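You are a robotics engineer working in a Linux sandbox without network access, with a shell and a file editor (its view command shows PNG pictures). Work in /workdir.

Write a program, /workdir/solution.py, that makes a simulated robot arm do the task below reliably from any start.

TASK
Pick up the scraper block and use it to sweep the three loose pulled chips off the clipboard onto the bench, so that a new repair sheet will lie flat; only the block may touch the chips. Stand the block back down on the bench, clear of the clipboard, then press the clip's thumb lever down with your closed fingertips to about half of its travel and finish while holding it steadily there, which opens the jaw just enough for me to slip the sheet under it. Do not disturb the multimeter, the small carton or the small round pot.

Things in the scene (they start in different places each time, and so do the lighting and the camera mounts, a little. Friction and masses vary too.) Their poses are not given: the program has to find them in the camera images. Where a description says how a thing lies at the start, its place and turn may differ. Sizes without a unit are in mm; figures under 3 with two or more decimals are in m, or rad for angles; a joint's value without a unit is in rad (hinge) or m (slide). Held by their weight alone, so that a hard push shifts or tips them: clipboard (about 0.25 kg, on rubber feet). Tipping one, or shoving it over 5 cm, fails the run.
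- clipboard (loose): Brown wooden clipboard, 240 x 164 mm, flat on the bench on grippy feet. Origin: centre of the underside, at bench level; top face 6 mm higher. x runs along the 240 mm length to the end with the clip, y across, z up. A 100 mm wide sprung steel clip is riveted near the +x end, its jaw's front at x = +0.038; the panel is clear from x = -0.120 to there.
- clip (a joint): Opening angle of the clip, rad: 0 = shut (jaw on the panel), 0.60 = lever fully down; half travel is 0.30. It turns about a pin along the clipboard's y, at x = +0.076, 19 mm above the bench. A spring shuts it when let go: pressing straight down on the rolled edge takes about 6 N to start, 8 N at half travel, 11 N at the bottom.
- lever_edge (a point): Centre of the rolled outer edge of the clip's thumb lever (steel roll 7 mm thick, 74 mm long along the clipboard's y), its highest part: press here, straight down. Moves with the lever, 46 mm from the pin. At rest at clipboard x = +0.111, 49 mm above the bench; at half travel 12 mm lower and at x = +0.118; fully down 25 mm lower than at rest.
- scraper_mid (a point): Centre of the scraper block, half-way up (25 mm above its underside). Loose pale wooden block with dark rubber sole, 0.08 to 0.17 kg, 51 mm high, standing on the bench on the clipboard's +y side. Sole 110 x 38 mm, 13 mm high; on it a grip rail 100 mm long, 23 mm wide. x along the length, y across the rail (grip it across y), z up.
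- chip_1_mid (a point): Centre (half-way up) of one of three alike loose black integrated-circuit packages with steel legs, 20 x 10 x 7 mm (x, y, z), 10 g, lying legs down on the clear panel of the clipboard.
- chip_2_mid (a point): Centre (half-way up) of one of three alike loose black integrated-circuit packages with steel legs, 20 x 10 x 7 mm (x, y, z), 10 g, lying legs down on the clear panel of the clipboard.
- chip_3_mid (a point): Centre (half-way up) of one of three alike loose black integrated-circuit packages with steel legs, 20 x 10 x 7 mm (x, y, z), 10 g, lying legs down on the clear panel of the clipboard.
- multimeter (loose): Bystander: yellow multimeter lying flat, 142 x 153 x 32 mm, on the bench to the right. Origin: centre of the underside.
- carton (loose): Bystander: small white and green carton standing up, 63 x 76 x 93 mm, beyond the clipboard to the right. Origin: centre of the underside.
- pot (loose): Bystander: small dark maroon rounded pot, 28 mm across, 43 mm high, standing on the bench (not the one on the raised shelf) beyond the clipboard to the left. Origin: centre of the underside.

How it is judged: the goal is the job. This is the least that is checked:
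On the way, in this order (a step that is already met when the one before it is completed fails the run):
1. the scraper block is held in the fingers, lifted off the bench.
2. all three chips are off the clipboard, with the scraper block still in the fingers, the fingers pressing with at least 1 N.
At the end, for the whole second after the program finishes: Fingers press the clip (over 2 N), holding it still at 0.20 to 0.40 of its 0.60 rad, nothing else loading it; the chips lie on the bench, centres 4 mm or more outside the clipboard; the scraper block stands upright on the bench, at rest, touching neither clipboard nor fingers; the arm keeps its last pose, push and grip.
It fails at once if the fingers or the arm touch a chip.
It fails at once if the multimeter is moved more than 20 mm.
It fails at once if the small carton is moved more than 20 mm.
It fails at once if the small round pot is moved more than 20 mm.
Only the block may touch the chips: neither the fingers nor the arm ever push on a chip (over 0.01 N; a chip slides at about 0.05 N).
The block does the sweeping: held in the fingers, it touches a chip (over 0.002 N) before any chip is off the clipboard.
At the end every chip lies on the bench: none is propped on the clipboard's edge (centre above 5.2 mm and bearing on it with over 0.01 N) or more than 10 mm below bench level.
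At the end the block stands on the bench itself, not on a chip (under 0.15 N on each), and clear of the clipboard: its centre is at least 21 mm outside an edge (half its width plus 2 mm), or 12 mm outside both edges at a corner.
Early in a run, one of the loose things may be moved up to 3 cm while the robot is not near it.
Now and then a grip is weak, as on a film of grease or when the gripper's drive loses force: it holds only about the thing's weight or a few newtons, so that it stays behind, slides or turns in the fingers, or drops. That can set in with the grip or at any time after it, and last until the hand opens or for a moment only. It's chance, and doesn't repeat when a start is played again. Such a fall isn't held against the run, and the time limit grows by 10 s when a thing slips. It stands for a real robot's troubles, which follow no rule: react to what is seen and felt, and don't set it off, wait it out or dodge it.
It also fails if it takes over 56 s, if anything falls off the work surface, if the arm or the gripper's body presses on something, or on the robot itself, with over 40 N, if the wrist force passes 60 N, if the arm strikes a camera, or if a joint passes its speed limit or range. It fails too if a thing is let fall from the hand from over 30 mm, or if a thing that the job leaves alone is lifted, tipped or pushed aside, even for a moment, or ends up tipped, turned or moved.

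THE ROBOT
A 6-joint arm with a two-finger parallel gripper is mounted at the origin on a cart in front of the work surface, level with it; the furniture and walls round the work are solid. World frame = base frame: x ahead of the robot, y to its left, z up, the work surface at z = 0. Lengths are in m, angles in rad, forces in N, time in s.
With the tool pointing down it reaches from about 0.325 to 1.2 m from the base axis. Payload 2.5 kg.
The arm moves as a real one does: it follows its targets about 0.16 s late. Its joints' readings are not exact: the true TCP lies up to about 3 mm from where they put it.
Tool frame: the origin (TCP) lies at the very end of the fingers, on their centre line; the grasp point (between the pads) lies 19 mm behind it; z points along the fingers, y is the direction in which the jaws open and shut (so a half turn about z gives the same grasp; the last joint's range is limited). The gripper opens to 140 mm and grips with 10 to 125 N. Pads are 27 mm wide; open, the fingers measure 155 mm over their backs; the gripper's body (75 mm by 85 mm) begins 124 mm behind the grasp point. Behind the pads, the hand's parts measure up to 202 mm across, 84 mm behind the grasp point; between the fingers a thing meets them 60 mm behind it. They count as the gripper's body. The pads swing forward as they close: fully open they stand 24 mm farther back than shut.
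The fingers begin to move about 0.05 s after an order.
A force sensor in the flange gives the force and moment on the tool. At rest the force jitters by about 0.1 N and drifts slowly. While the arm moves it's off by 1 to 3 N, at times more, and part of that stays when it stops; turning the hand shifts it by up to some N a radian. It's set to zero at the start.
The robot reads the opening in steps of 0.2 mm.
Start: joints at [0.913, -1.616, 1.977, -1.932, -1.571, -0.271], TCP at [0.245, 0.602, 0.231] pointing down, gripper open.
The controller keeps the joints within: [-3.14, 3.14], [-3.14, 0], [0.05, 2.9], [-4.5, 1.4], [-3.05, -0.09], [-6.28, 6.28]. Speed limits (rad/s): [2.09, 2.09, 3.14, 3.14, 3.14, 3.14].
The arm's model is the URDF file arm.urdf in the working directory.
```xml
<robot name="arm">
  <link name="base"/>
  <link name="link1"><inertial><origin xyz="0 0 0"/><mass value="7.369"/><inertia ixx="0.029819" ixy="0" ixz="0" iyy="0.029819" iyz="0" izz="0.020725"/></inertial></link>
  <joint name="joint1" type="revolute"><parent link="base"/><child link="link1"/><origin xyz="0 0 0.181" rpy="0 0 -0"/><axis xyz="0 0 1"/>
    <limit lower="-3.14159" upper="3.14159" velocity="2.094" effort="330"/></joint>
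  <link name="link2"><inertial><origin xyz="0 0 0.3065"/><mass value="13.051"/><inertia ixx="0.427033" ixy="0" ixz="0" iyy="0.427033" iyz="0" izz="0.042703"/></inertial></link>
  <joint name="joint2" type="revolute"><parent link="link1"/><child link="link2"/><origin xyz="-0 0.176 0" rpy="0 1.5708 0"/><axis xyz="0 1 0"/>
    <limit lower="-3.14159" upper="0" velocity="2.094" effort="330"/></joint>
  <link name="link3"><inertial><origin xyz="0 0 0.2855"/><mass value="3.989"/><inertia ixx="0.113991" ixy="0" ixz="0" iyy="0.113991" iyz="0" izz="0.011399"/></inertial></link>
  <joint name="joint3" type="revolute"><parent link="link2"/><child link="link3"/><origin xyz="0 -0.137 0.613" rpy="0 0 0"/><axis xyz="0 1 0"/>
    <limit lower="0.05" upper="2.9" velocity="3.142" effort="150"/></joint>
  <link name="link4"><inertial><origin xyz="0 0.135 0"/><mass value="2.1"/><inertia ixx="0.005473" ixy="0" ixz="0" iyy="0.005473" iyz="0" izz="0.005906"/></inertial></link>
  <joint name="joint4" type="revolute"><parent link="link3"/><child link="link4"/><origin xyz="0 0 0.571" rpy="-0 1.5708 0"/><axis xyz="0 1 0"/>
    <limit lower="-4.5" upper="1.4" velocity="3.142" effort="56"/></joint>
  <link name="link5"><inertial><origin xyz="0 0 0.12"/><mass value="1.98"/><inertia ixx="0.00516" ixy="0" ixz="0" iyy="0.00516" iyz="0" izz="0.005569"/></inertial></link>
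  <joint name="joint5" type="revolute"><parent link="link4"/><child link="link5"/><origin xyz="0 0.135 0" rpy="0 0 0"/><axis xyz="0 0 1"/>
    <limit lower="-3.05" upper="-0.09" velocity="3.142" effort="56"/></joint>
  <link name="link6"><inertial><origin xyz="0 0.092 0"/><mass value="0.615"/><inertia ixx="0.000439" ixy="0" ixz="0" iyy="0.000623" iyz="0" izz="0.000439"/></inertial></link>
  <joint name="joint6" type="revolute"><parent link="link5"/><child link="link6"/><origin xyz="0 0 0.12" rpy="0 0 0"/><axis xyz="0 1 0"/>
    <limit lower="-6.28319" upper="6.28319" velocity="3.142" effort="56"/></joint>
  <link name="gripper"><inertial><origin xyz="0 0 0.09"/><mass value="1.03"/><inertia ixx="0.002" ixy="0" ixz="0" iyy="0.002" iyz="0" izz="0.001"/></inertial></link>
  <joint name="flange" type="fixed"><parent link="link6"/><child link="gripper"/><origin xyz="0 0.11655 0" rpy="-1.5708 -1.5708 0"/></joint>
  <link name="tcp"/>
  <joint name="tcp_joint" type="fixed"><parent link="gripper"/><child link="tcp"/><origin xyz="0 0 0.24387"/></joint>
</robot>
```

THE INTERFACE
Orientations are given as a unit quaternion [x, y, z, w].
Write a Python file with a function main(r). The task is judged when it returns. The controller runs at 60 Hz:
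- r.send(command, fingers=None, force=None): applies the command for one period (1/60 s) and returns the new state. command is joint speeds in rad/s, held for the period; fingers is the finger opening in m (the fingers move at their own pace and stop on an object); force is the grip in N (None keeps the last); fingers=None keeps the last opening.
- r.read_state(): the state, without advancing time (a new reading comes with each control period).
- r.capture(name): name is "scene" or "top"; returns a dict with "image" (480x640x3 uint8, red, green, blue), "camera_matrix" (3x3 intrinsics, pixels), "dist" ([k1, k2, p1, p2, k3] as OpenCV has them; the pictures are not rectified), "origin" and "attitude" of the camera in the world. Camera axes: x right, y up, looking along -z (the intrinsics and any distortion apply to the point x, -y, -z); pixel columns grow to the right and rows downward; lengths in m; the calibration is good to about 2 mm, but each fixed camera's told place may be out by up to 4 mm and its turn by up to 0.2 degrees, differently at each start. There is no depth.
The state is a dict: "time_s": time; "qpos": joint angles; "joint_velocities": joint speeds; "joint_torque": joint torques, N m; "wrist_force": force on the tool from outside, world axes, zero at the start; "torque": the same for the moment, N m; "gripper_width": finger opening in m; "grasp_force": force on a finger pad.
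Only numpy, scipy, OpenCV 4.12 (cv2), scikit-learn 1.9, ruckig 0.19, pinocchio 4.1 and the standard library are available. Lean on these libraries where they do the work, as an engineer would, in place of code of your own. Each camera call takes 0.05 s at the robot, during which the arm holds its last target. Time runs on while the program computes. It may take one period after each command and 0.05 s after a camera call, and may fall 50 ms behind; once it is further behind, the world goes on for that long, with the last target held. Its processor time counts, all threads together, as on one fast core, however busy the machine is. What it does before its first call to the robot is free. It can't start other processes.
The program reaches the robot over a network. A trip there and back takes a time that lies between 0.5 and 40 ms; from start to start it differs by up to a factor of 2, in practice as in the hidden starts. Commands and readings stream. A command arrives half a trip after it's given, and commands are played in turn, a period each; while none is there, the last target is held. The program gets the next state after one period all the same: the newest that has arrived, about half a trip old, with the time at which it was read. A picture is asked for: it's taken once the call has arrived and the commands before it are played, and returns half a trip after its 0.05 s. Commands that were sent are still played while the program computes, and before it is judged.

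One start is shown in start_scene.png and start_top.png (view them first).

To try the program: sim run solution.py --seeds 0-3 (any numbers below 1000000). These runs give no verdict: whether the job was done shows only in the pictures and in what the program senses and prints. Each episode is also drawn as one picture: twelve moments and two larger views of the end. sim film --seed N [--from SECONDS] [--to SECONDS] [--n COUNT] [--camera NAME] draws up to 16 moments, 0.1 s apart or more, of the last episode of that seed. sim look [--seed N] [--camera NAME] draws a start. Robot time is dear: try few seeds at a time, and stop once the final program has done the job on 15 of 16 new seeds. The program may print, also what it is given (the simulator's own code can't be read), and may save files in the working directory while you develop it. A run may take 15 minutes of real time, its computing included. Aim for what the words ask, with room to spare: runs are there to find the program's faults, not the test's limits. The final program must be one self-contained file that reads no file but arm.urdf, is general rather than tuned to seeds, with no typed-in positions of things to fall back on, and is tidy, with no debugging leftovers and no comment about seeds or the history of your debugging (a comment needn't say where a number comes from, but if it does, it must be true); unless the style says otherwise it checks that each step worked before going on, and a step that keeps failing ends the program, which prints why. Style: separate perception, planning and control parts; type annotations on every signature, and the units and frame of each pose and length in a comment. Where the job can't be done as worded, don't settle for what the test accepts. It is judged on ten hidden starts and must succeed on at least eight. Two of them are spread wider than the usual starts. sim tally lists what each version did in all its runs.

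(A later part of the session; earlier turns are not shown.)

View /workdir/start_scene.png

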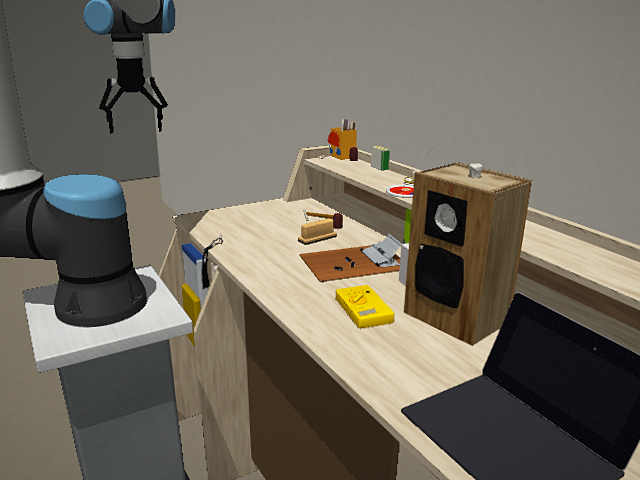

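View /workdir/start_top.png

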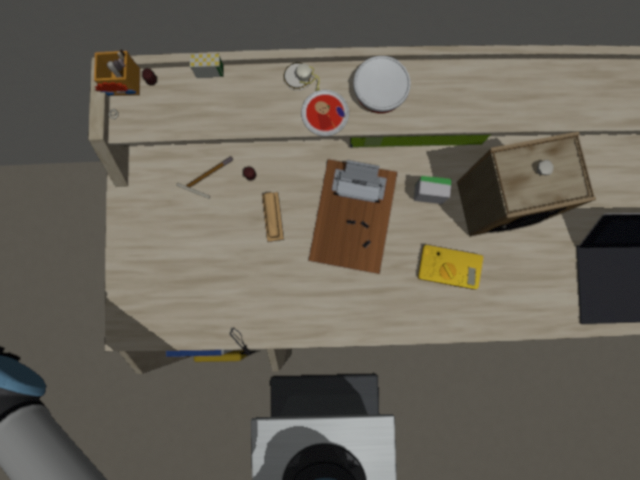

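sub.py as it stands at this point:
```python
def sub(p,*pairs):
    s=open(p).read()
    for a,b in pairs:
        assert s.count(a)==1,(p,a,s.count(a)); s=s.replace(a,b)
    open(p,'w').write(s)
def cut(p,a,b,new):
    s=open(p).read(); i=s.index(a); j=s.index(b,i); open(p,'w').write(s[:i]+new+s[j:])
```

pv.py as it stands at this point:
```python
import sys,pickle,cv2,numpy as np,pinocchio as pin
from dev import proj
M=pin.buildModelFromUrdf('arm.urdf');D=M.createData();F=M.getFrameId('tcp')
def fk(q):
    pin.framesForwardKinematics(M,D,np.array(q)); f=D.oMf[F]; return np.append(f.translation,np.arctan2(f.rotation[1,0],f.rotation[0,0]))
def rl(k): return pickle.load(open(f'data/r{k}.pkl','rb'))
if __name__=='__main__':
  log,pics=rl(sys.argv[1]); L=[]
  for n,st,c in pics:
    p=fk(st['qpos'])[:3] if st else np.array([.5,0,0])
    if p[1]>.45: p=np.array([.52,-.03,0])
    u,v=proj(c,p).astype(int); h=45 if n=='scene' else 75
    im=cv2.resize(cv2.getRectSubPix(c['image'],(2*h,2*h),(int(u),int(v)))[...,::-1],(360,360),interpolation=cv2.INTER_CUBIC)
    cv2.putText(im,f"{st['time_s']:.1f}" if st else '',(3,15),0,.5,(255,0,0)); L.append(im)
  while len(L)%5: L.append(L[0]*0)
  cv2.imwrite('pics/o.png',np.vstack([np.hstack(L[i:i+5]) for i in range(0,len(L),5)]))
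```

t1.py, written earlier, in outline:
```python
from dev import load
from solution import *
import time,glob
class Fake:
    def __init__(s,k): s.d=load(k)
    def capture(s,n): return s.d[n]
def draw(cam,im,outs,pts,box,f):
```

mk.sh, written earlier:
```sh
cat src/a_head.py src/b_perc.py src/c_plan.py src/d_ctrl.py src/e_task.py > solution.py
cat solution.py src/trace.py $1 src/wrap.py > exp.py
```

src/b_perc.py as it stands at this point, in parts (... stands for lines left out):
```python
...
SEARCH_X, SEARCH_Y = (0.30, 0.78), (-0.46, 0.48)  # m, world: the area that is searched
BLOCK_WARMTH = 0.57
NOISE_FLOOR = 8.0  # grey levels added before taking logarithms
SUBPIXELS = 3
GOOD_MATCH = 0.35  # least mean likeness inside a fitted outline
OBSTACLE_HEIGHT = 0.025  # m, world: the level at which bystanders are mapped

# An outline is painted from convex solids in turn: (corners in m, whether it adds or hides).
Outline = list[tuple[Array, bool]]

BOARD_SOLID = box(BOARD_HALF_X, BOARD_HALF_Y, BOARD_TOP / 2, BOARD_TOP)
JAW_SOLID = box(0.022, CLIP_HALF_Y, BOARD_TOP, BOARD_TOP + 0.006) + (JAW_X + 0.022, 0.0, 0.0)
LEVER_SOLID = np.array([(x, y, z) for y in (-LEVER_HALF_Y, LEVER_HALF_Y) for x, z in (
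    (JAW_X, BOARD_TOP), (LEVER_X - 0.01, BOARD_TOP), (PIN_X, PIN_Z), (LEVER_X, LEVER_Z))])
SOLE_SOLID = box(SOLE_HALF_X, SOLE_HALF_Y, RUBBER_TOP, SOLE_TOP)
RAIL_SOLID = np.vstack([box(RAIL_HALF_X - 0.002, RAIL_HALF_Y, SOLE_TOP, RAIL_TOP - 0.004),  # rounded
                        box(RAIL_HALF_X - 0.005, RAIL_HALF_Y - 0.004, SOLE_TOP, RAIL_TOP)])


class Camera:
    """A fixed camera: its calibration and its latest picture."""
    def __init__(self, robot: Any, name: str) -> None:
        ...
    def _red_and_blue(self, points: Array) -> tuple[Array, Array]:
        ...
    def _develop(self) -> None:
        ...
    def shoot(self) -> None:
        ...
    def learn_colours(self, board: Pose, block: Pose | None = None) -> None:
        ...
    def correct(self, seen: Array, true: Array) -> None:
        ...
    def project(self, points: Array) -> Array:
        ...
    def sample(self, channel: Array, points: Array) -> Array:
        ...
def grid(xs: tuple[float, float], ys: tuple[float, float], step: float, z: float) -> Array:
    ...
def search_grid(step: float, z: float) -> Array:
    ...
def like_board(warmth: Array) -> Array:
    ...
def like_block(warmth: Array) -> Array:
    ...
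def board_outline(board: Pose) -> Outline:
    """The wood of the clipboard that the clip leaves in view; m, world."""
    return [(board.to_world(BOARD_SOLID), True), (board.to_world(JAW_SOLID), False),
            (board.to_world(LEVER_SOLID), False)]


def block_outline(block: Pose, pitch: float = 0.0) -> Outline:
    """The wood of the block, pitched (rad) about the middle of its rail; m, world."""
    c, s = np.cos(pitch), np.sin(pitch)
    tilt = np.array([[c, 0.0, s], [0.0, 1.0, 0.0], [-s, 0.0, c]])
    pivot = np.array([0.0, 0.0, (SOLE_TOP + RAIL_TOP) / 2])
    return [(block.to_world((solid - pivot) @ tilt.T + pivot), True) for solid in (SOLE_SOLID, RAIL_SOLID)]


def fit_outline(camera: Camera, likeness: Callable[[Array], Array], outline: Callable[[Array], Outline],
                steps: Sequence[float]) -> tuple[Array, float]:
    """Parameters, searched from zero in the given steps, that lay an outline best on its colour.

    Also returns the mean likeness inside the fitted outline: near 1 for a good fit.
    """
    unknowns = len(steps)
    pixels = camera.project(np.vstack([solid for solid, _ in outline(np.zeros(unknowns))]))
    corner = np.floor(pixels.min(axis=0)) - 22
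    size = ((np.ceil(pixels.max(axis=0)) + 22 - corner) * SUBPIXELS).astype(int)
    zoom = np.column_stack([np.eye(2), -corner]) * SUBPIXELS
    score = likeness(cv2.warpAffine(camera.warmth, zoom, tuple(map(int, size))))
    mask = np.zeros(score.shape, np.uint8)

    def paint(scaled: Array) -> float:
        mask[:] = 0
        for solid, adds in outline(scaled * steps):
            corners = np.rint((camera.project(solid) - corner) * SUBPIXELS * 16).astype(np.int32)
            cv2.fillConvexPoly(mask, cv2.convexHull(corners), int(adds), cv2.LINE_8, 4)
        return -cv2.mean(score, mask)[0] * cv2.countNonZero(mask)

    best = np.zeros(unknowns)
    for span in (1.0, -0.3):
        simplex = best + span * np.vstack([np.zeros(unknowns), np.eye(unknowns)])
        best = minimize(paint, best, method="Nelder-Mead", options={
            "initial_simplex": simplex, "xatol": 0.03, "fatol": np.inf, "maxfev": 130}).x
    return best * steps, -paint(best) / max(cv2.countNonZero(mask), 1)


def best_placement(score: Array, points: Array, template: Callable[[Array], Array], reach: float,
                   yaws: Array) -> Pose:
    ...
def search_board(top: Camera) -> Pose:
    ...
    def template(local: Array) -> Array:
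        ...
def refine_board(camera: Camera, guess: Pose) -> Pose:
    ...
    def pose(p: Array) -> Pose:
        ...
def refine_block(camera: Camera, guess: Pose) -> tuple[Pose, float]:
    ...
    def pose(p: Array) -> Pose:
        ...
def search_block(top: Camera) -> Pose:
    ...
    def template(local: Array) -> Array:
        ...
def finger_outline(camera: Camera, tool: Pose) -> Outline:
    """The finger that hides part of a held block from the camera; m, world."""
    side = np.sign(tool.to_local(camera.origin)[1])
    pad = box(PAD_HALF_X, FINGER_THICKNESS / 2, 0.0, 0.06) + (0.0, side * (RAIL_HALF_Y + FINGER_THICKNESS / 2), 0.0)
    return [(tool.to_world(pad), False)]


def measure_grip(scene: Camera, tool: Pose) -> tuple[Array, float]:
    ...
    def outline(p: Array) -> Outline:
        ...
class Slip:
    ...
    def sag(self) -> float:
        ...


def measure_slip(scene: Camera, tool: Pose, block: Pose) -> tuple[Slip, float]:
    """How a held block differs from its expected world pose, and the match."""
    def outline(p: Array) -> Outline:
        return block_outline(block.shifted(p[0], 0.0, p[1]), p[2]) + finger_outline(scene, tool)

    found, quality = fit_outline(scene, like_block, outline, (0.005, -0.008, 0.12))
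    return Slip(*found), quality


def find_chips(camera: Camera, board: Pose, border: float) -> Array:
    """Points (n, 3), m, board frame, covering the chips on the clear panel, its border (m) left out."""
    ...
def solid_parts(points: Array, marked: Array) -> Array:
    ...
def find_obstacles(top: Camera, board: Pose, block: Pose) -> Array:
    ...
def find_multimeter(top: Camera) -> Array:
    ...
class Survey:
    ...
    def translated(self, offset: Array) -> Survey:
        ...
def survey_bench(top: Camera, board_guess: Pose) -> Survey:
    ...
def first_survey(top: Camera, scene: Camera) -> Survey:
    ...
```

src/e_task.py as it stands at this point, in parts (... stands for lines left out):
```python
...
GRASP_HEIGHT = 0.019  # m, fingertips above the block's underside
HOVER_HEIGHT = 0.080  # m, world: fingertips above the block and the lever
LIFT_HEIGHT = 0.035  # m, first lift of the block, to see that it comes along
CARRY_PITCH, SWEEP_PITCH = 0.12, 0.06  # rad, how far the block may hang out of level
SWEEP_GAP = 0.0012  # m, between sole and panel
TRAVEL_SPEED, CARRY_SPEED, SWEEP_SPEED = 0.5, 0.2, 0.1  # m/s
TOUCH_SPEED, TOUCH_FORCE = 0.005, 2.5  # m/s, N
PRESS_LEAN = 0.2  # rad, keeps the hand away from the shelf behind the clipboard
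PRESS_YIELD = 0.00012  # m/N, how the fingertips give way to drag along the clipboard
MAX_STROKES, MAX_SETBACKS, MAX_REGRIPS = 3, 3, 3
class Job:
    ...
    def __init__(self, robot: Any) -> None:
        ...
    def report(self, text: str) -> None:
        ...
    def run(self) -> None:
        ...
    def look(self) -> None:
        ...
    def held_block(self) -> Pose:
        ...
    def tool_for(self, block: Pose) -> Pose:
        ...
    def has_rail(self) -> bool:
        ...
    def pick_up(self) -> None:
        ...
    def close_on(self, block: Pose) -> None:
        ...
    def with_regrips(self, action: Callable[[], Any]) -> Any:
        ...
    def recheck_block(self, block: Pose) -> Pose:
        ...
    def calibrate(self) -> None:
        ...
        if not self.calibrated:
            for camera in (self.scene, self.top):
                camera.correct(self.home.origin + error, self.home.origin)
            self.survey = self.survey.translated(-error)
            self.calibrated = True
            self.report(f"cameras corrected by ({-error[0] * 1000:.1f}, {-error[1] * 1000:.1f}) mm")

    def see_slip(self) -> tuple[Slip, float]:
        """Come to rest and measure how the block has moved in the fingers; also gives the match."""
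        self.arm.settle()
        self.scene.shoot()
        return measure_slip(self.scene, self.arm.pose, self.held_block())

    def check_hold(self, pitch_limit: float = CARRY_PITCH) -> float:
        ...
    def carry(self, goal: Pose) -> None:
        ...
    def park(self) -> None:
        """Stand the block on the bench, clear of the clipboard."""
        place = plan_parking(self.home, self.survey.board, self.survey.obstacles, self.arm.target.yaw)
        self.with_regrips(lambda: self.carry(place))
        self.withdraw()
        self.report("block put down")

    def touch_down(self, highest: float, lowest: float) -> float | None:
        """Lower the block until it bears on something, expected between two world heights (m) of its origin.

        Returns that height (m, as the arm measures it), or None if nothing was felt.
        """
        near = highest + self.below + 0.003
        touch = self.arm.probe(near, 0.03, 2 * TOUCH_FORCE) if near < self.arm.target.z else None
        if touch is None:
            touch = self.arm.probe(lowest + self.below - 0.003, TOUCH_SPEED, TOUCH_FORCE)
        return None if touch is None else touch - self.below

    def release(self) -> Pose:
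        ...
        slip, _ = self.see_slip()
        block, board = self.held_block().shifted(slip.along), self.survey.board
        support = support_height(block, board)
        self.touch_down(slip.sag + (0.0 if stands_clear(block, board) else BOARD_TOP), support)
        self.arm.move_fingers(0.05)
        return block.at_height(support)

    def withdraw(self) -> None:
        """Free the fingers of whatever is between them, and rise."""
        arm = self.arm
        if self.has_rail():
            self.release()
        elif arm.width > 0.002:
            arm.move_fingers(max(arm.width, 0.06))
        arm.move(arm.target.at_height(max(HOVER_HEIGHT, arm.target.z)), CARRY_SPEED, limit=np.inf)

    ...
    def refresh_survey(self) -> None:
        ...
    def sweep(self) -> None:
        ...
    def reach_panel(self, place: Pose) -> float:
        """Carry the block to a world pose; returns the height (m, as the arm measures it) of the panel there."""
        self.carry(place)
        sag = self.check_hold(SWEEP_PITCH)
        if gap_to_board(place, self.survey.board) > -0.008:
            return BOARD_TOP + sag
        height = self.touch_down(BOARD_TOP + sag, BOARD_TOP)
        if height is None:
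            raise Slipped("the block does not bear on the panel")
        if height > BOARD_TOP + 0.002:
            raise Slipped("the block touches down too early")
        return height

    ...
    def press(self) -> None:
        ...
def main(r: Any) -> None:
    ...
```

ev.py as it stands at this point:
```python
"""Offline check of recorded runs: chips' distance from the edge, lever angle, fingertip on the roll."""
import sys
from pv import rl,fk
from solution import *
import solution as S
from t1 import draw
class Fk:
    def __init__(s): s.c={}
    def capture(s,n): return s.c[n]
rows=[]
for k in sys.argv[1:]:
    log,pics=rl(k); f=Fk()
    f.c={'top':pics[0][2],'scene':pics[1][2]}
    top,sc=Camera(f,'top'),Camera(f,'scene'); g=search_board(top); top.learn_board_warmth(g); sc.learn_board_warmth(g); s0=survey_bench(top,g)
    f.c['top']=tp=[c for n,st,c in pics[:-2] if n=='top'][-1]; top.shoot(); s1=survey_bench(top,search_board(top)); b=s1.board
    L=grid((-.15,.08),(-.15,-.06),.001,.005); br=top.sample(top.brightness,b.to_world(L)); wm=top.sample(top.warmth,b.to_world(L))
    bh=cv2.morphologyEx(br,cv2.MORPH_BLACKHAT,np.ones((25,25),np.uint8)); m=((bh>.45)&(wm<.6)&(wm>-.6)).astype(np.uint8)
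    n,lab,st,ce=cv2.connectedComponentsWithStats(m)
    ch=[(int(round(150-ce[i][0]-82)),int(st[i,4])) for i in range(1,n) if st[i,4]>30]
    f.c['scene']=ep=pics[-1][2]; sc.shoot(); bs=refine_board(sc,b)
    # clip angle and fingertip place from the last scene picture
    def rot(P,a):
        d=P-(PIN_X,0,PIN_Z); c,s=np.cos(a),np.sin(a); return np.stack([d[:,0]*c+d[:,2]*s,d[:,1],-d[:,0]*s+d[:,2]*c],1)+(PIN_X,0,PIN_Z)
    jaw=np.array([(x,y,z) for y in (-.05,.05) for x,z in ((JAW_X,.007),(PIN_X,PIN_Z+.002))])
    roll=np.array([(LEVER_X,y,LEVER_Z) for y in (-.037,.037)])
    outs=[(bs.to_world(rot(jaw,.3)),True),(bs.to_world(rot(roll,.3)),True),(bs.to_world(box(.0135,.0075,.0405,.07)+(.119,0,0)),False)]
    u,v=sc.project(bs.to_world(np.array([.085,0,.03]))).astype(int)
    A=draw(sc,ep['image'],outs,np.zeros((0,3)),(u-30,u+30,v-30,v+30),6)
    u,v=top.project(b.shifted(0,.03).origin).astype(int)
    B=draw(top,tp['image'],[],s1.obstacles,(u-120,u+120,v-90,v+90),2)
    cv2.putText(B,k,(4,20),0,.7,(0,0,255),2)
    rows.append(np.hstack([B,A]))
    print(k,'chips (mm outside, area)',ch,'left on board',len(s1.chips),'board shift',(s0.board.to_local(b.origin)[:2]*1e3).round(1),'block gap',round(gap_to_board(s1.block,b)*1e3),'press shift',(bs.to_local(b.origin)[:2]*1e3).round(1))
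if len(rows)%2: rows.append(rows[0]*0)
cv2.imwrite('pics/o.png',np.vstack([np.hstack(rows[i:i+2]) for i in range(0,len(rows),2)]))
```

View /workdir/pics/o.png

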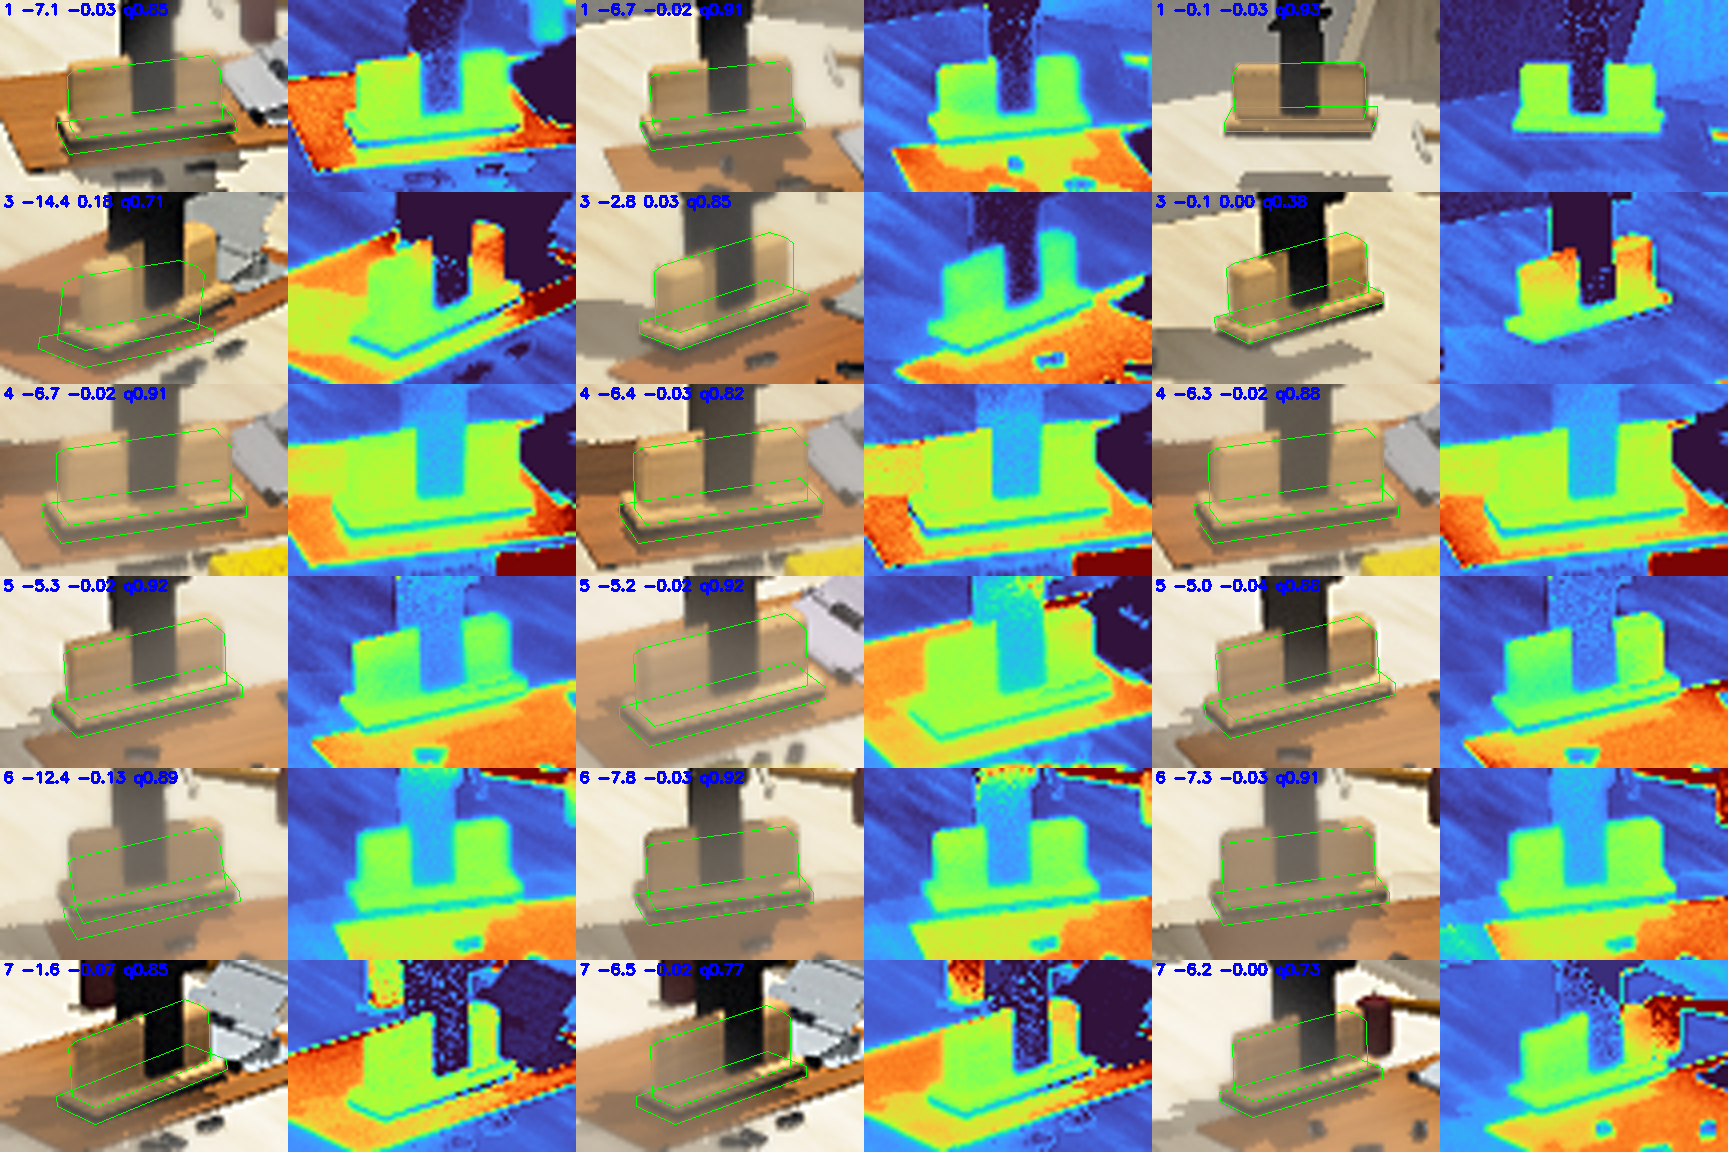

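```bash
cd /workdir; python - <<'E'
from sub import *
P='src/b_perc.py'
sub(P,("""# An outline is painted from convex solids in turn: (corners in m, whether it adds or hides).
Outline = list[tuple[Array, bool]]
""","""# An outline is painted from convex solids in turn: (corners in m, what the solid shows).
HIDDEN, WOOD, RUBBER = 0, 1, 2
Outline = list[tuple[Array, int]]
"""),
("SOLE_SOLID = ","RUBBER_SOLID = box(SOLE_HALF_X, SOLE_HALF_Y, 0.0, RUBBER_TOP)\nSOLE_SOLID = "),
("""    return [(board.to_world(BOARD_SOLID), True), (board.to_world(JAW_SOLID), False),
            (board.to_world(LEVER_SOLID), False)]""","""    parts = ((BOARD_SOLID, WOOD), (JAW_SOLID, HIDDEN), (LEVER_SOLID, HIDDEN))
    return [(board.to_world(solid), shows) for solid, shows in parts]"""),
('"""The wood of the block, pitched','"""The block, pitched'),
("    return [(block.to_world((solid - pivot) @ tilt.T + pivot), True) for solid in (SOLE_SOLID, RAIL_SOLID)]",
 "    parts = ((RUBBER_SOLID, RUBBER), (SOLE_SOLID, WOOD), (RAIL_SOLID, WOOD))\n    return [(block.to_world((solid - pivot) @ tilt.T + pivot), shows) for solid, shows in parts]"),
("[(tool.to_world(pad), False)]","[(tool.to_world(pad), HIDDEN)]"),
("""                steps: Sequence[float]) -> tuple[Array, float]:""","""                steps: Sequence[float], rubber_weight: float = 0.0) -> tuple[Array, float]:"""),
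("""    Also returns the mean likeness inside the fitted outline: near 1 for a good fit.""","""    Given a weight, its rubber is also drawn to thin dark stripes. The second result is the
    match: the mean likeness of the fitted wood, near 1 for a good fit."""),
("""    score = likeness(cv2.warpAffine(camera.warmth, zoom, tuple(map(int, size))))
    mask = np.zeros(score.shape, np.uint8)
""","""    wood = likeness(cv2.warpAffine(camera.warmth, zoom, tuple(map(int, size))))
    stripes = cv2.morphologyEx(cv2.warpAffine(camera.brightness, zoom, tuple(map(int, size))),
                               cv2.MORPH_BLACKHAT, np.ones((5 * SUBPIXELS, 1), np.uint8))
    rubber = rubber_weight * np.tanh(stripes / 0.4)
    scores = {WOOD: wood - rubber / 3, RUBBER: rubber} if rubber_weight else {WOOD: wood}
    canvas = np.zeros(wood.shape, np.uint8)
"""),
("""        mask[:] = 0
        for solid, adds in outline""","""        canvas[:] = HIDDEN
        for solid, shows in outline"""),
("""(mask, cv2.convexHull(corners), int(adds), cv2.LINE_8, 4)
        return -cv2.mean(score, mask)[0] * cv2.countNonZero(mask)""","""(canvas, cv2.convexHull(corners), shows, cv2.LINE_8, 4)
        return -sum(float(score.sum(where=canvas == shows)) for shows, score in scores.items())"""),
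("    return best * steps, -paint(best) / max(cv2.countNonZero(mask), 1)","    paint(best)\n    return best * steps, cv2.mean(wood, (canvas == WOOD).astype(np.uint8))[0]"),
("(0.005, -0.008, 0.12))","(0.005, -0.008, 0.12), rubber_weight=3.0)"))
T='src/e_task.py'
cut(T,"    def see_slip","    def carry",'''    def see_slip(self) -> Slip:
        """Come to rest and see how the block has moved in the fingers; not at all, if it cannot be made out."""
        self.arm.settle()
        self.scene.shoot()
        slip, quality = measure_slip(self.scene, self.arm.pose, self.held_block())
        return slip if quality >= GOOD_MATCH else Slip(0.0, 0.0, 0.0)

    def check_hold(self, pitch_limit: float = CARRY_PITCH) -> Slip:
        """Make sure that the block is held firmly and level to within a limit (rad)."""
        slip = self.see_slip()
        if not self.has_rail():
            raise Setback("the block is out of the fingers")
        if self.arm.grip < WEAK_GRIP:
            raise Slipped(f"the grip has fallen to {self.arm.grip:.0f} N")
        if abs(slip.up) > 0.007 or abs(slip.pitch) > pitch_limit:
            raise Slipped(f"the block has slid {-slip.up * 1000:.0f} mm and turned {slip.pitch:.2f} rad")
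        if abs(slip.along) > 0.004:
            self.along += slip.along
        return slip

''')
cut(T,"    def touch_down","    def withdraw",'''    def touch_down(self, slip: Slip, highest: float, lowest: float) -> float | None:
        """Lower the block, slipped as given, until it bears on a surface between two world heights (m).

        Returns the world height (m) that its origin has then by held_block, or None if nothing was felt.
        """
        near = highest + slip.sag + self.below + 0.003
        touch = self.arm.probe(near, 0.03, 2 * TOUCH_FORCE) if near < self.arm.target.z else None
        if touch is None:
            touch = self.arm.probe(lowest - max(slip.up, 0.0) + self.below - 0.003, TOUCH_SPEED, TOUCH_FORCE)
        return None if touch is None else touch - self.below

    def release(self) -> Pose:
        """Lower the block onto what is beneath it and open the fingers; returns its world pose."""
        slip = self.see_slip()
        block, board = self.held_block().shifted(slip.along), self.survey.board
        support = support_height(block, board)
        self.touch_down(slip, 0.0 if stands_clear(block, board) else BOARD_TOP, support)
        self.arm.move_fingers(0.05)
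        return block.at_height(support)

''')
sub(T,("sag = self.check_hold(SWEEP_PITCH)","slip = self.check_hold(SWEEP_PITCH)"),("return BOARD_TOP + sag","return BOARD_TOP + slip.sag"),
("self.touch_down(BOARD_TOP + sag, BOARD_TOP)","self.touch_down(slip, BOARD_TOP, BOARD_TOP)"),("height > BOARD_TOP + 0.002","height > BOARD_TOP + max(-slip.up, 0.0) + 0.002"))
E
sh mk.sh; export OMP_NUM_THREADS=1 OPENBLAS_NUM_THREADS=1; time python aug.py 12 1 3 4 5 6 7
```

```text
clean q [0.87 0.84 0.84 0.88 0.88 0.78]
fails []
72 q [0.15 0.3  0.42 0.73]
board        [0.2 0.2 0.3] [0.4 0.4 0.8] [0.5 0.7 1. ]
block        [0.1 0.1 0.2] [0.5 0.4 1.2] [0.7 1.1 1.7]
chips        [0. 0. 0.] [2. 0. 2.] [2. 2. 2.]
hover        [0.2 0.3 2.2] [0.5 0.7 4.8] [0.6 1.4 6.4]
hover_moved  [0.3 0.2 2. ] [0.5 0.8 4.8] [0.6 1.6 6.8]
grip         [0.4 0.5 0.4] [1.1 0.8 1.6] [1.4 2.2 2.1]
slip2        [0.7 1.3 0.7] [1.6 2.  1.5] [3.4 2.7 2.4]
slipped2     [0.5 1.3 0.8] [1.2 2.2 1.6] [1.8 3.5 2.9]
sboard       [0.8 1.2 0.4] [1.4 3.6 0.9] [1.7 5.1 1.3]
schips       [0.  0.1 2. ] [2. 2. 2.] [2.1 2.1 4. ]
slip3        [0.5 0.4 0.4] [1.7 1.  1.6] [3.5 2.1 2. ]
slipped3     [0.6 0.5 0.6] [1.5 1.  1.2] [3.2 1.9 2.2]
slip4        [0.8 0.6 0.4] [1.7 1.5 1. ] [2.5 1.9 1.3]
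slip5        [0.5 0.9 0.8] [1.5 1.6 1.5] [1.9 2.1 1.9]
left         [0. 0. 0.] [0. 0. 0.] [0 0 0]

real	0m37.159s
user	1m44.303s
sys	0m3.318s
```

```bash
cd /workdir; sh mk.sh; sim run exp.py --seeds 12,14-18 2>&1 | grep -v "plan_carry\|plan_park\|refine\|probe None\|drawn"
```

```text
seed 12: ran (25.43 s, 0.28 s of it while the program computed)
  peaks (forces smoothed over 0.04 s; joint_speed as a share of its limit): {'wrist_N': 12.29, 'joint_speed': 0.45}
  printed:
            . measure_grip (array([ 7.2, -1.7,  0. ]), -7.4)
      3.8 s  cameras corrected by (-7.2, 1.7) mm
            . measure_slip (array([-0.5,  1.3,  2.6]), 0.65)
      4.6 s  block lifted
            . plan_stroke ([array([-42.,  57.]), array([-42., -79.])], array([-74., -40.]), array([-10.,  24.]))
            . measure_slip (array([ -0.2,   0.8, -10.1]), 0.68)
            . measure_slip (array([ 0.3,  2. , -0.3]), 0.63)
            . probe 24.5
      9.7 s  stroke done
            . measure_slip (array([ 0.2,  2. , -4.2]), 0.75)
            . measure_slip (array([ -0.3,   0.9, -21.9]), 0.72)
            . probe 19.3
     14.8 s  block put down
     16.4 s  no chips on the clipboard, block 37 mm from it
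            . probe 51.3
     24.0 s  holding the lever 11.6 mm down with 8.8 N, 0.7 N sideways
    saved 14 t 24.0333
seed 14: ran (25.52 s, 0.3 s of it while the program computed)
  peaks (forces smoothed over 0.04 s; joint_speed as a share of its limit): {'wrist_N': 18.9, 'joint_speed': 0.55}
  printed:
            . measure_grip (array([-4.8,  2.9,  0. ]), 2.6)
      3.9 s  cameras corrected by (4.8, -2.9) mm
            . measure_slip (array([-0.1,  0.8, -0.5]), 0.82)
      4.7 s  block lifted
            . plan_stroke ([array([-40.,  55.]), array([-40., -79.])], array([-73., -44.]), array([-7., 22.]))
            . measure_slip (array([0.1, 0.8, 2.3]), 0.83)
            . measure_slip (array([-0.4,  1. ,  1. ]), 0.85)
            . probe 24.8
      9.8 s  stroke done
            . measure_slip (array([-2.5,  1.2, 10.5]), 0.91)
            . measure_slip (array([ 0.9,  0.8, -4.1]), 0.82)
            . probe 19.4
     14.9 s  block put down
     16.6 s  no chips on the clipboard, block 59 mm from it
            . probe 53.5
     24.1 s  holding the lever 11.7 mm down with 9.3 N, 3.4 N sideways
    saved 15 t 24.125
seed 15: ran (25.32 s, 0.29 s of it while the program computed)
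  peaks (forces smoothed over 0.04 s; joint_speed as a share of its limit): {'wrist_N': 11.65, 'joint_speed': 0.43}
  printed:
            . measure_grip (array([-1.8,  1.8,  0. ]), 2.3)
      3.8 s  cameras corrected by (1.8, -1.8) mm
            . measure_slip (array([ 0.1,  1.4, -9. ]), 0.91)
      4.6 s  block lifted
            . plan_stroke ([array([-43.,  66.]), array([-43., -79.])], array([-72., -54.]), array([-14.,  33.]))
            . measure_slip (array([ 0.3,  1.5, -1.2]), 0.91)
            . measure_slip (array([0.3, 1.3, 2.4]), 0.89)
            . probe 24.4
      9.7 s  stroke done
            . measure_slip (array([ 0.2,  0.9, -2.4]), 0.9)
            . measure_slip (array([0.5, 1.5, 8.3]), 0.88)
            . probe 19.3
     14.8 s  block put down
     16.4 s  no chips on the clipboard, block 43 mm from it
            . probe 53.0
     23.9 s  holding the lever 11.6 mm down with 9.1 N, 0.7 N sideways
    saved 17 t 23.9167
seed 16: ran (26.07 s, 0.3 s of it while the program computed)
  peaks (forces smoothed over 0.04 s; joint_speed as a share of its limit): {'wrist_N': 15.79, 'joint_speed': 0.5}
  printed:
            . measure_grip (array([-3.2, -2.5,  0. ]), 4.7)
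      4.0 s  cameras corrected by (3.2, 2.5) mm
            . measure_slip (array([ 0.1,  1.3, -7.3]), 0.76)
      4.8 s  block lifted
            . plan_stroke ([array([-40.,  62.]), array([-40., -79.])], array([-77., -51.]), array([-3., 29.]))
            . measure_slip (array([0.4, 1.3, 0.7]), 0.76)
            . measure_slip (array([ 0.5,  0.4, -5. ]), 0.84)
            . probe 24.6
      9.9 s  stroke done
            . measure_slip (array([-0.6,  0.5, -0.9]), 0.86)
            . measure_slip (array([ 0.3,  0.5, -5.5]), 0.82)
            . probe 19.3
     15.2 s  block put down
     17.0 s  no chips on the clipboard, block 25 mm from it
            . probe 53.2
     24.7 s  holding the lever 11.7 mm down with 9.3 N, 2.4 N sideways
    saved 16 t 24.675
seed 17: ran (25.31 s, 0.28 s of it while the program computed)
  peaks (forces smoothed over 0.04 s; joint_speed as a share of its limit): {'wrist_N': 15.78, 'joint_speed': 0.47}
  printed:
            . measure_grip (array([-3.4,  2. ,  0. ]), 4.2)
      3.8 s  cameras corrected by (3.4, -2.0) mm
            . measure_slip (array([0.6, 0.8, 1.1]), 0.83)
      4.6 s  block lifted
            . plan_stroke ([array([-43.,  67.]), array([-43., -79.])], array([-77., -57.]), array([-9., 34.]))
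            . measure_slip (array([-0.2,  0.7,  0.7]), 0.84)
            . measure_slip (array([-0.4,  0.1, -6.3]), 0.87)
            . probe 24.6
      9.7 s  stroke done
            . measure_slip (array([ 0. ,  0.5, -7.6]), 0.86)
            . measure_slip (array([-0.3,  0.6, -8.6]), 0.84)
            . probe 19.3
     14.8 s  block put down
     16.4 s  no chips on the clipboard, block 55 mm from it
            . probe 52.8
     23.9 s  holding the lever 11.6 mm down with 9.1 N, 1.8 N sideways
    saved 18 t 23.9083
seed 18: ran (25.54 s, 0.28 s of it while the program computed)
  peaks (forces smoothed over 0.04 s; joint_speed as a share of its limit): {'wrist_N': 13.04, 'joint_speed': 0.42}
  printed:
            . measure_grip (array([-0.3,  3.5,  0. ]), 0.9)
      3.7 s  cameras corrected by (0.3, -3.5) mm
            . measure_slip (array([ 0.3,  1.9, -0.7]), 0.82)
      4.5 s  block lifted
            . plan_stroke ([array([-37.,  68.]), array([-37., -79.])], array([-67., -52.]), array([-6., 35.]))
            . measure_slip (array([ 0.2,  1.9, -4.8]), 0.82)
            . measure_slip (array([-0. ,  0.5, -3.6]), 0.87)
            . probe 24.4
      9.8 s  stroke done
            . measure_slip (array([-0.8,  0.4, -3.7]), 0.9)
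            . measure_slip (array([-0.3,  1.2, 13. ]), 0.85)
            . probe 19.3
     15.3 s  block put down
     16.8 s  no chips on the clipboard, block 63 mm from it
            . probe 53.0
     24.1 s  holding the lever 11.6 mm down with 9.0 N, 0.5 N sideways
    saved 19 t 24.1417
6 run
```

```bash
cd /workdir; python - <<'E'
from sub import *
sub('ev.py',("g=search_board(top); top.learn_board_warmth(g); sc.learn_board_warmth(g); s0=survey_bench(top,g)","s0=first_survey(top,sc)"),
("(bs.to_world(box(.0135,.0075,.0405,.07)+(.119,0,0)),False)","(bs.to_world(box(.0135,.0075,.0405,.0406)+(.118,0,0)),False)"))
E
python ev.py 14 15 16 17 18 19; python - <<'E'
from pv import *
for k in (14,15):
  log,pics=rl(k); q=np.array(log[0][2]['qpos']); print()
  for i,(c,f,s) in enumerate(log):
    q=q+c/60; t=s['time_s']
    if (19.6<t) and i%12==0: print(round(t,2),(fk(q)[:3]*1e3).round(1),(fk(s['qpos'])[:3]*1e3).round(1),s['wrist_force'].round(1),round(s['grasp_force'],1))
E
```

View /workdir/pics/o.png

```text
14 chips (mm outside, area) [(20, 288), (18, 118)] left on board 0 board shift [ 0.5 -0.2] block gap 38 press shift [0.  1.7]
15 chips (mm outside, area) [(19, 147), (22, 315)] left on board 0 board shift [0. 0.] block gap 60 press shift [1.5 1.8]
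16 chips (mm outside, area) [(22, 305), (21, 149)] left on board 0 board shift [0.3 0.4] block gap 25 press shift [0.  0.3]
17 chips (mm outside, area) [(24, 89), (21, 90), (25, 98)] left on board 0 board shift [-0.1  0.1] block gap 43 press shift [0.9 2.5]
18 chips (mm outside, area) [(26, 312), (21, 121)] left on board 0 board shift [ 0.1 -0.2] block gap 55 press shift [-0.3  1.6]
19 chips (mm outside, area) [(26, 143), (21, 149), (26, 139)] left on board 0 board shift [-0.1  0.5] block gap 63 press shift [0.7 4. ]

19.65 [596.6  33.7  57.4] [596.6  33.7  58.6] [0.3 1.4 0.5] 0.0
19.85 [596.6  33.7  55.8] [596.6  33.7  57. ] [0.5 1.5 0.3] 0.0
20.05 [596.6  33.7  54.2] [596.6  33.7  55.4] [0.3 1.6 0.6] 0.0
20.25 [596.6  33.7  52.6] [596.6  33.7  53.8] [0.8 1.5 0.8] 0.0
20.45 [596.6  33.7  51. ] [596.6  33.7  52.2] [0.4 1.4 0.7] 0.0
20.65 [596.9  33.7  51.1] [596.9  33.7  51.1] [-1.2  2.1  5.3] 2.6
20.85 [598.6  33.3  48.7] [597.6  33.6  50.4] [-2.4  2.2  4.6] 2.5
21.05 [598.7  33.3  48.6] [598.7  33.4  49. ] [-2.2  2.2  5.1] 2.7
21.25 [598.9  33.3  48.3] [598.9  33.3  48.8] [-2.3  2.   5.1] 2.7
21.45 [600.2  33.   45.7] [599.6  33.2  47.8] [-1.8  2.5  6.3] 3.0
21.65 [600.3  33.   45.5] [600.6  33.   46.3] [-1.1  2.   6.7] 3.3
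21.85 [600.4  33.   45.4] [600.8  32.9  46. ] [-1.3  2.1  6.9] 3.3
22.05 [601.6  32.8  42.8] [601.3  32.8  45.1] [-0.5  2.1  7.3] 3.6
22.25 [601.8  32.7  42.3] [602.4  32.6  43.4] [-0.1  2.1  8.1] 3.9
22.45 [601.8  32.7  42.3] [602.6  32.6  43. ] [-0.2  2.   8.2] 3.9
22.65 [602.9  32.5  39.8] [603.   32.5  42.2] [0.4 2.2 8.2] 4.0
22.85 [603.2  32.4  38.9] [604.   32.3  40.3] [1.  1.9 9.2] 4.3
23.05 [603.2  32.4  38.9] [604.2  32.3  39.9] [0.6 2.  9.2] 4.3
23.25 [603.3  32.4  38.7] [604.3  32.2  39.7] [0.7 1.9 9.4] 4.3
23.45 [603.3  32.4  38.7] [604.3  32.2  39.6] [0.9 1.9 9.3] 4.3
23.65 [603.3  32.4  38.7] [604.3  32.2  39.6] [0.9 1.9 9.1] 4.3
23.85 [603.3  32.4  38.7] [604.3  32.2  39.6] [1.  1.8 9.1] 4.3

19.68 [579.3 -33.5  59.5] [579.3 -33.5  59.6] [0.  0.6 0.2] 0.0
19.88 [579.3 -33.5  58.6] [579.3 -33.5  59.4] [0.1 0.6 0.2] 0.0
20.07 [579.3 -33.5  57. ] [579.3 -33.5  58.2] [-0.   0.7  0.2] 0.0
20.27 [579.3 -33.5  55.4] [579.3 -33.5  56.6] [-0.3  0.5  0.2] 0.0
20.48 [579.3 -33.5  53.8] [579.3 -33.5  55. ] [-0.5  0.4  0. ] 0.0
20.68 [579.3 -33.5  52.2] [579.4 -33.5  53.5] [-0.8  0.8  3.9] 1.9
20.88 [580.7 -33.2  51.7] [579.8 -33.4  53.1] [-2.5  1.6  4.9] 2.5
21.07 [581.4 -33.   50.8] [581.1 -33.2  51.5] [-2.4  1.5  5.4] 2.7
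21.27 [581.4 -33.   50.8] [581.5 -33.1  51. ] [-2.6  1.5  5.5] 2.8
21.48 [582.5 -32.8  48.8] [581.9 -33.   50.5] [-2.7  1.7  5.9] 3.0
21.68 [583.  -32.7  47.7] [583.1 -32.8  48.7] [-1.1  2.5  7. ] 3.5
21.88 [583.  -32.7  47.7] [583.4 -32.7  48.2] [-1.2  2.6  7.3] 3.5
22.07 [583.9 -32.5  46. ] [583.7 -32.7  47.8] [-1.3  2.9  7.4] 3.6
22.27 [584.6 -32.3  44.5] [584.8 -32.4  45.9] [-0.3  3.3  8.2] 4.0
22.48 [584.6 -32.3  44.5] [585.2 -32.4  45.2] [-0.4  3.7  8.5] 4.0
22.68 [585.3 -32.2  43. ] [585.4 -32.3  44.9] [-0.3  3.6  8.8] 4.1
22.88 [586.1 -32.   41.2] [586.4 -32.1  43. ] [0.6 4.  9.3] 4.4
23.07 [586.1 -32.   41.2] [586.9 -32.   42.1] [0.2 4.1 9.4] 4.4
23.27 [586.3 -32.   41.1] [587.  -32.   41.9] [0.  4.  9.5] 4.4
23.48 [586.3 -32.   41.1] [587.  -32.   41.8] [0.3 3.9 9.5] 4.4
23.68 [586.3 -32.   41.1] [587.  -32.   41.8] [0.2 4.1 9.5] 4.3
23.88 [586.3 -32.   41.1] [587.  -32.   41.8] [-0.1  3.9  9.4] 4.3
24.07 [586.3 -32.   41.1] [587.  -32.   41.8] [0.  4.1 9.7] 4.3
```

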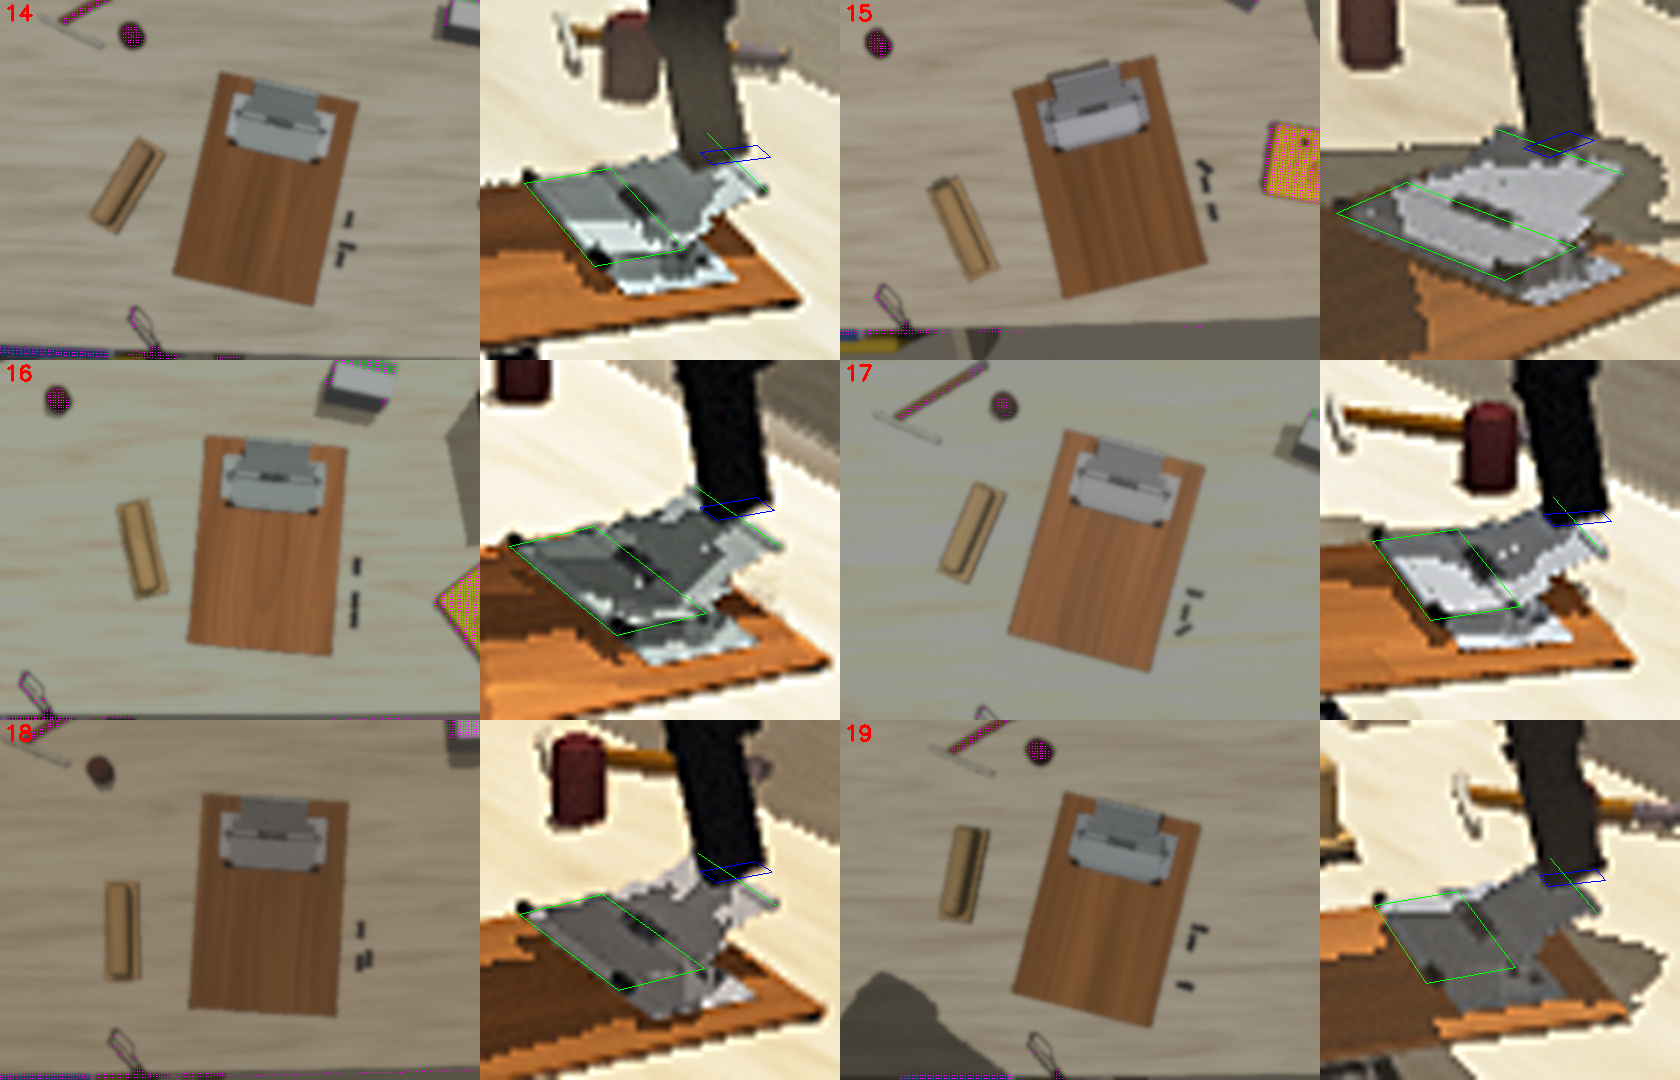

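```bash
cd /workdir; cat > t7.py <<'E'
from t1 import *
from pv import rl,fk
import sys
class Fk:
    def capture(s,n): return s.c[n]
R=[]
for k in sys.argv[1:]:
    log,pics=rl(k); f=Fk(); f.c={'top':pics[0][2],'scene':pics[1][2]}
    top,sc=Camera(f,'top'),Camera(f,'scene'); s=first_survey(top,sc)
    S=[(st,c) for n,st,c in pics[2:-2] if n=='scene']; st,c=S[1]; f.c['scene']=c; sc.shoot(); t=Pose(*fk(st['qpos']))
    e,al=measure_grip(sc,t); seen=Pose(*(t.origin+e),t.yaw); print(k,e*1e3,al*1e3)
    u,v=sc.project(t.origin).astype(int); bx=(u-36,u+36,v-34,v+16)
    cm=cv2.applyColorMap(np.clip((sc.warmth+.2)/1.6*255,0,255).astype(np.uint8),cv2.COLORMAP_TURBO)[...,::-1]
    R.append(np.hstack([draw(sc,c['image'],block_outline(seen.shifted(al).at_height(0))+finger_outline(sc,seen),np.zeros((0,3)),bx,6),draw(sc,cm,[],np.zeros((0,3)),bx,6)]))
cv2.imwrite('pics/o.png',np.vstack([np.hstack(R[i:i+2]) for i in range(0,len(R),2)]))
E
python t7.py 14 15 16 17 18 19
```

View /workdir/pics/o.png

```text
14 [ 7.236505   -1.70693371  0.        ] -7.370914573207621
15 [-4.76111696  2.9410137   0.        ] 2.5819728341131643
16 [-3.23559531 -2.50326108  0.        ] 4.668402307336795
17 [-1.84854829  1.76445252  0.        ] 2.3442252773414953
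18 [-3.40908623  1.99236997  0.        ] 4.215554698585721
19 [-0.30707703  3.49414166  0.        ] 0.8890280445351664
```

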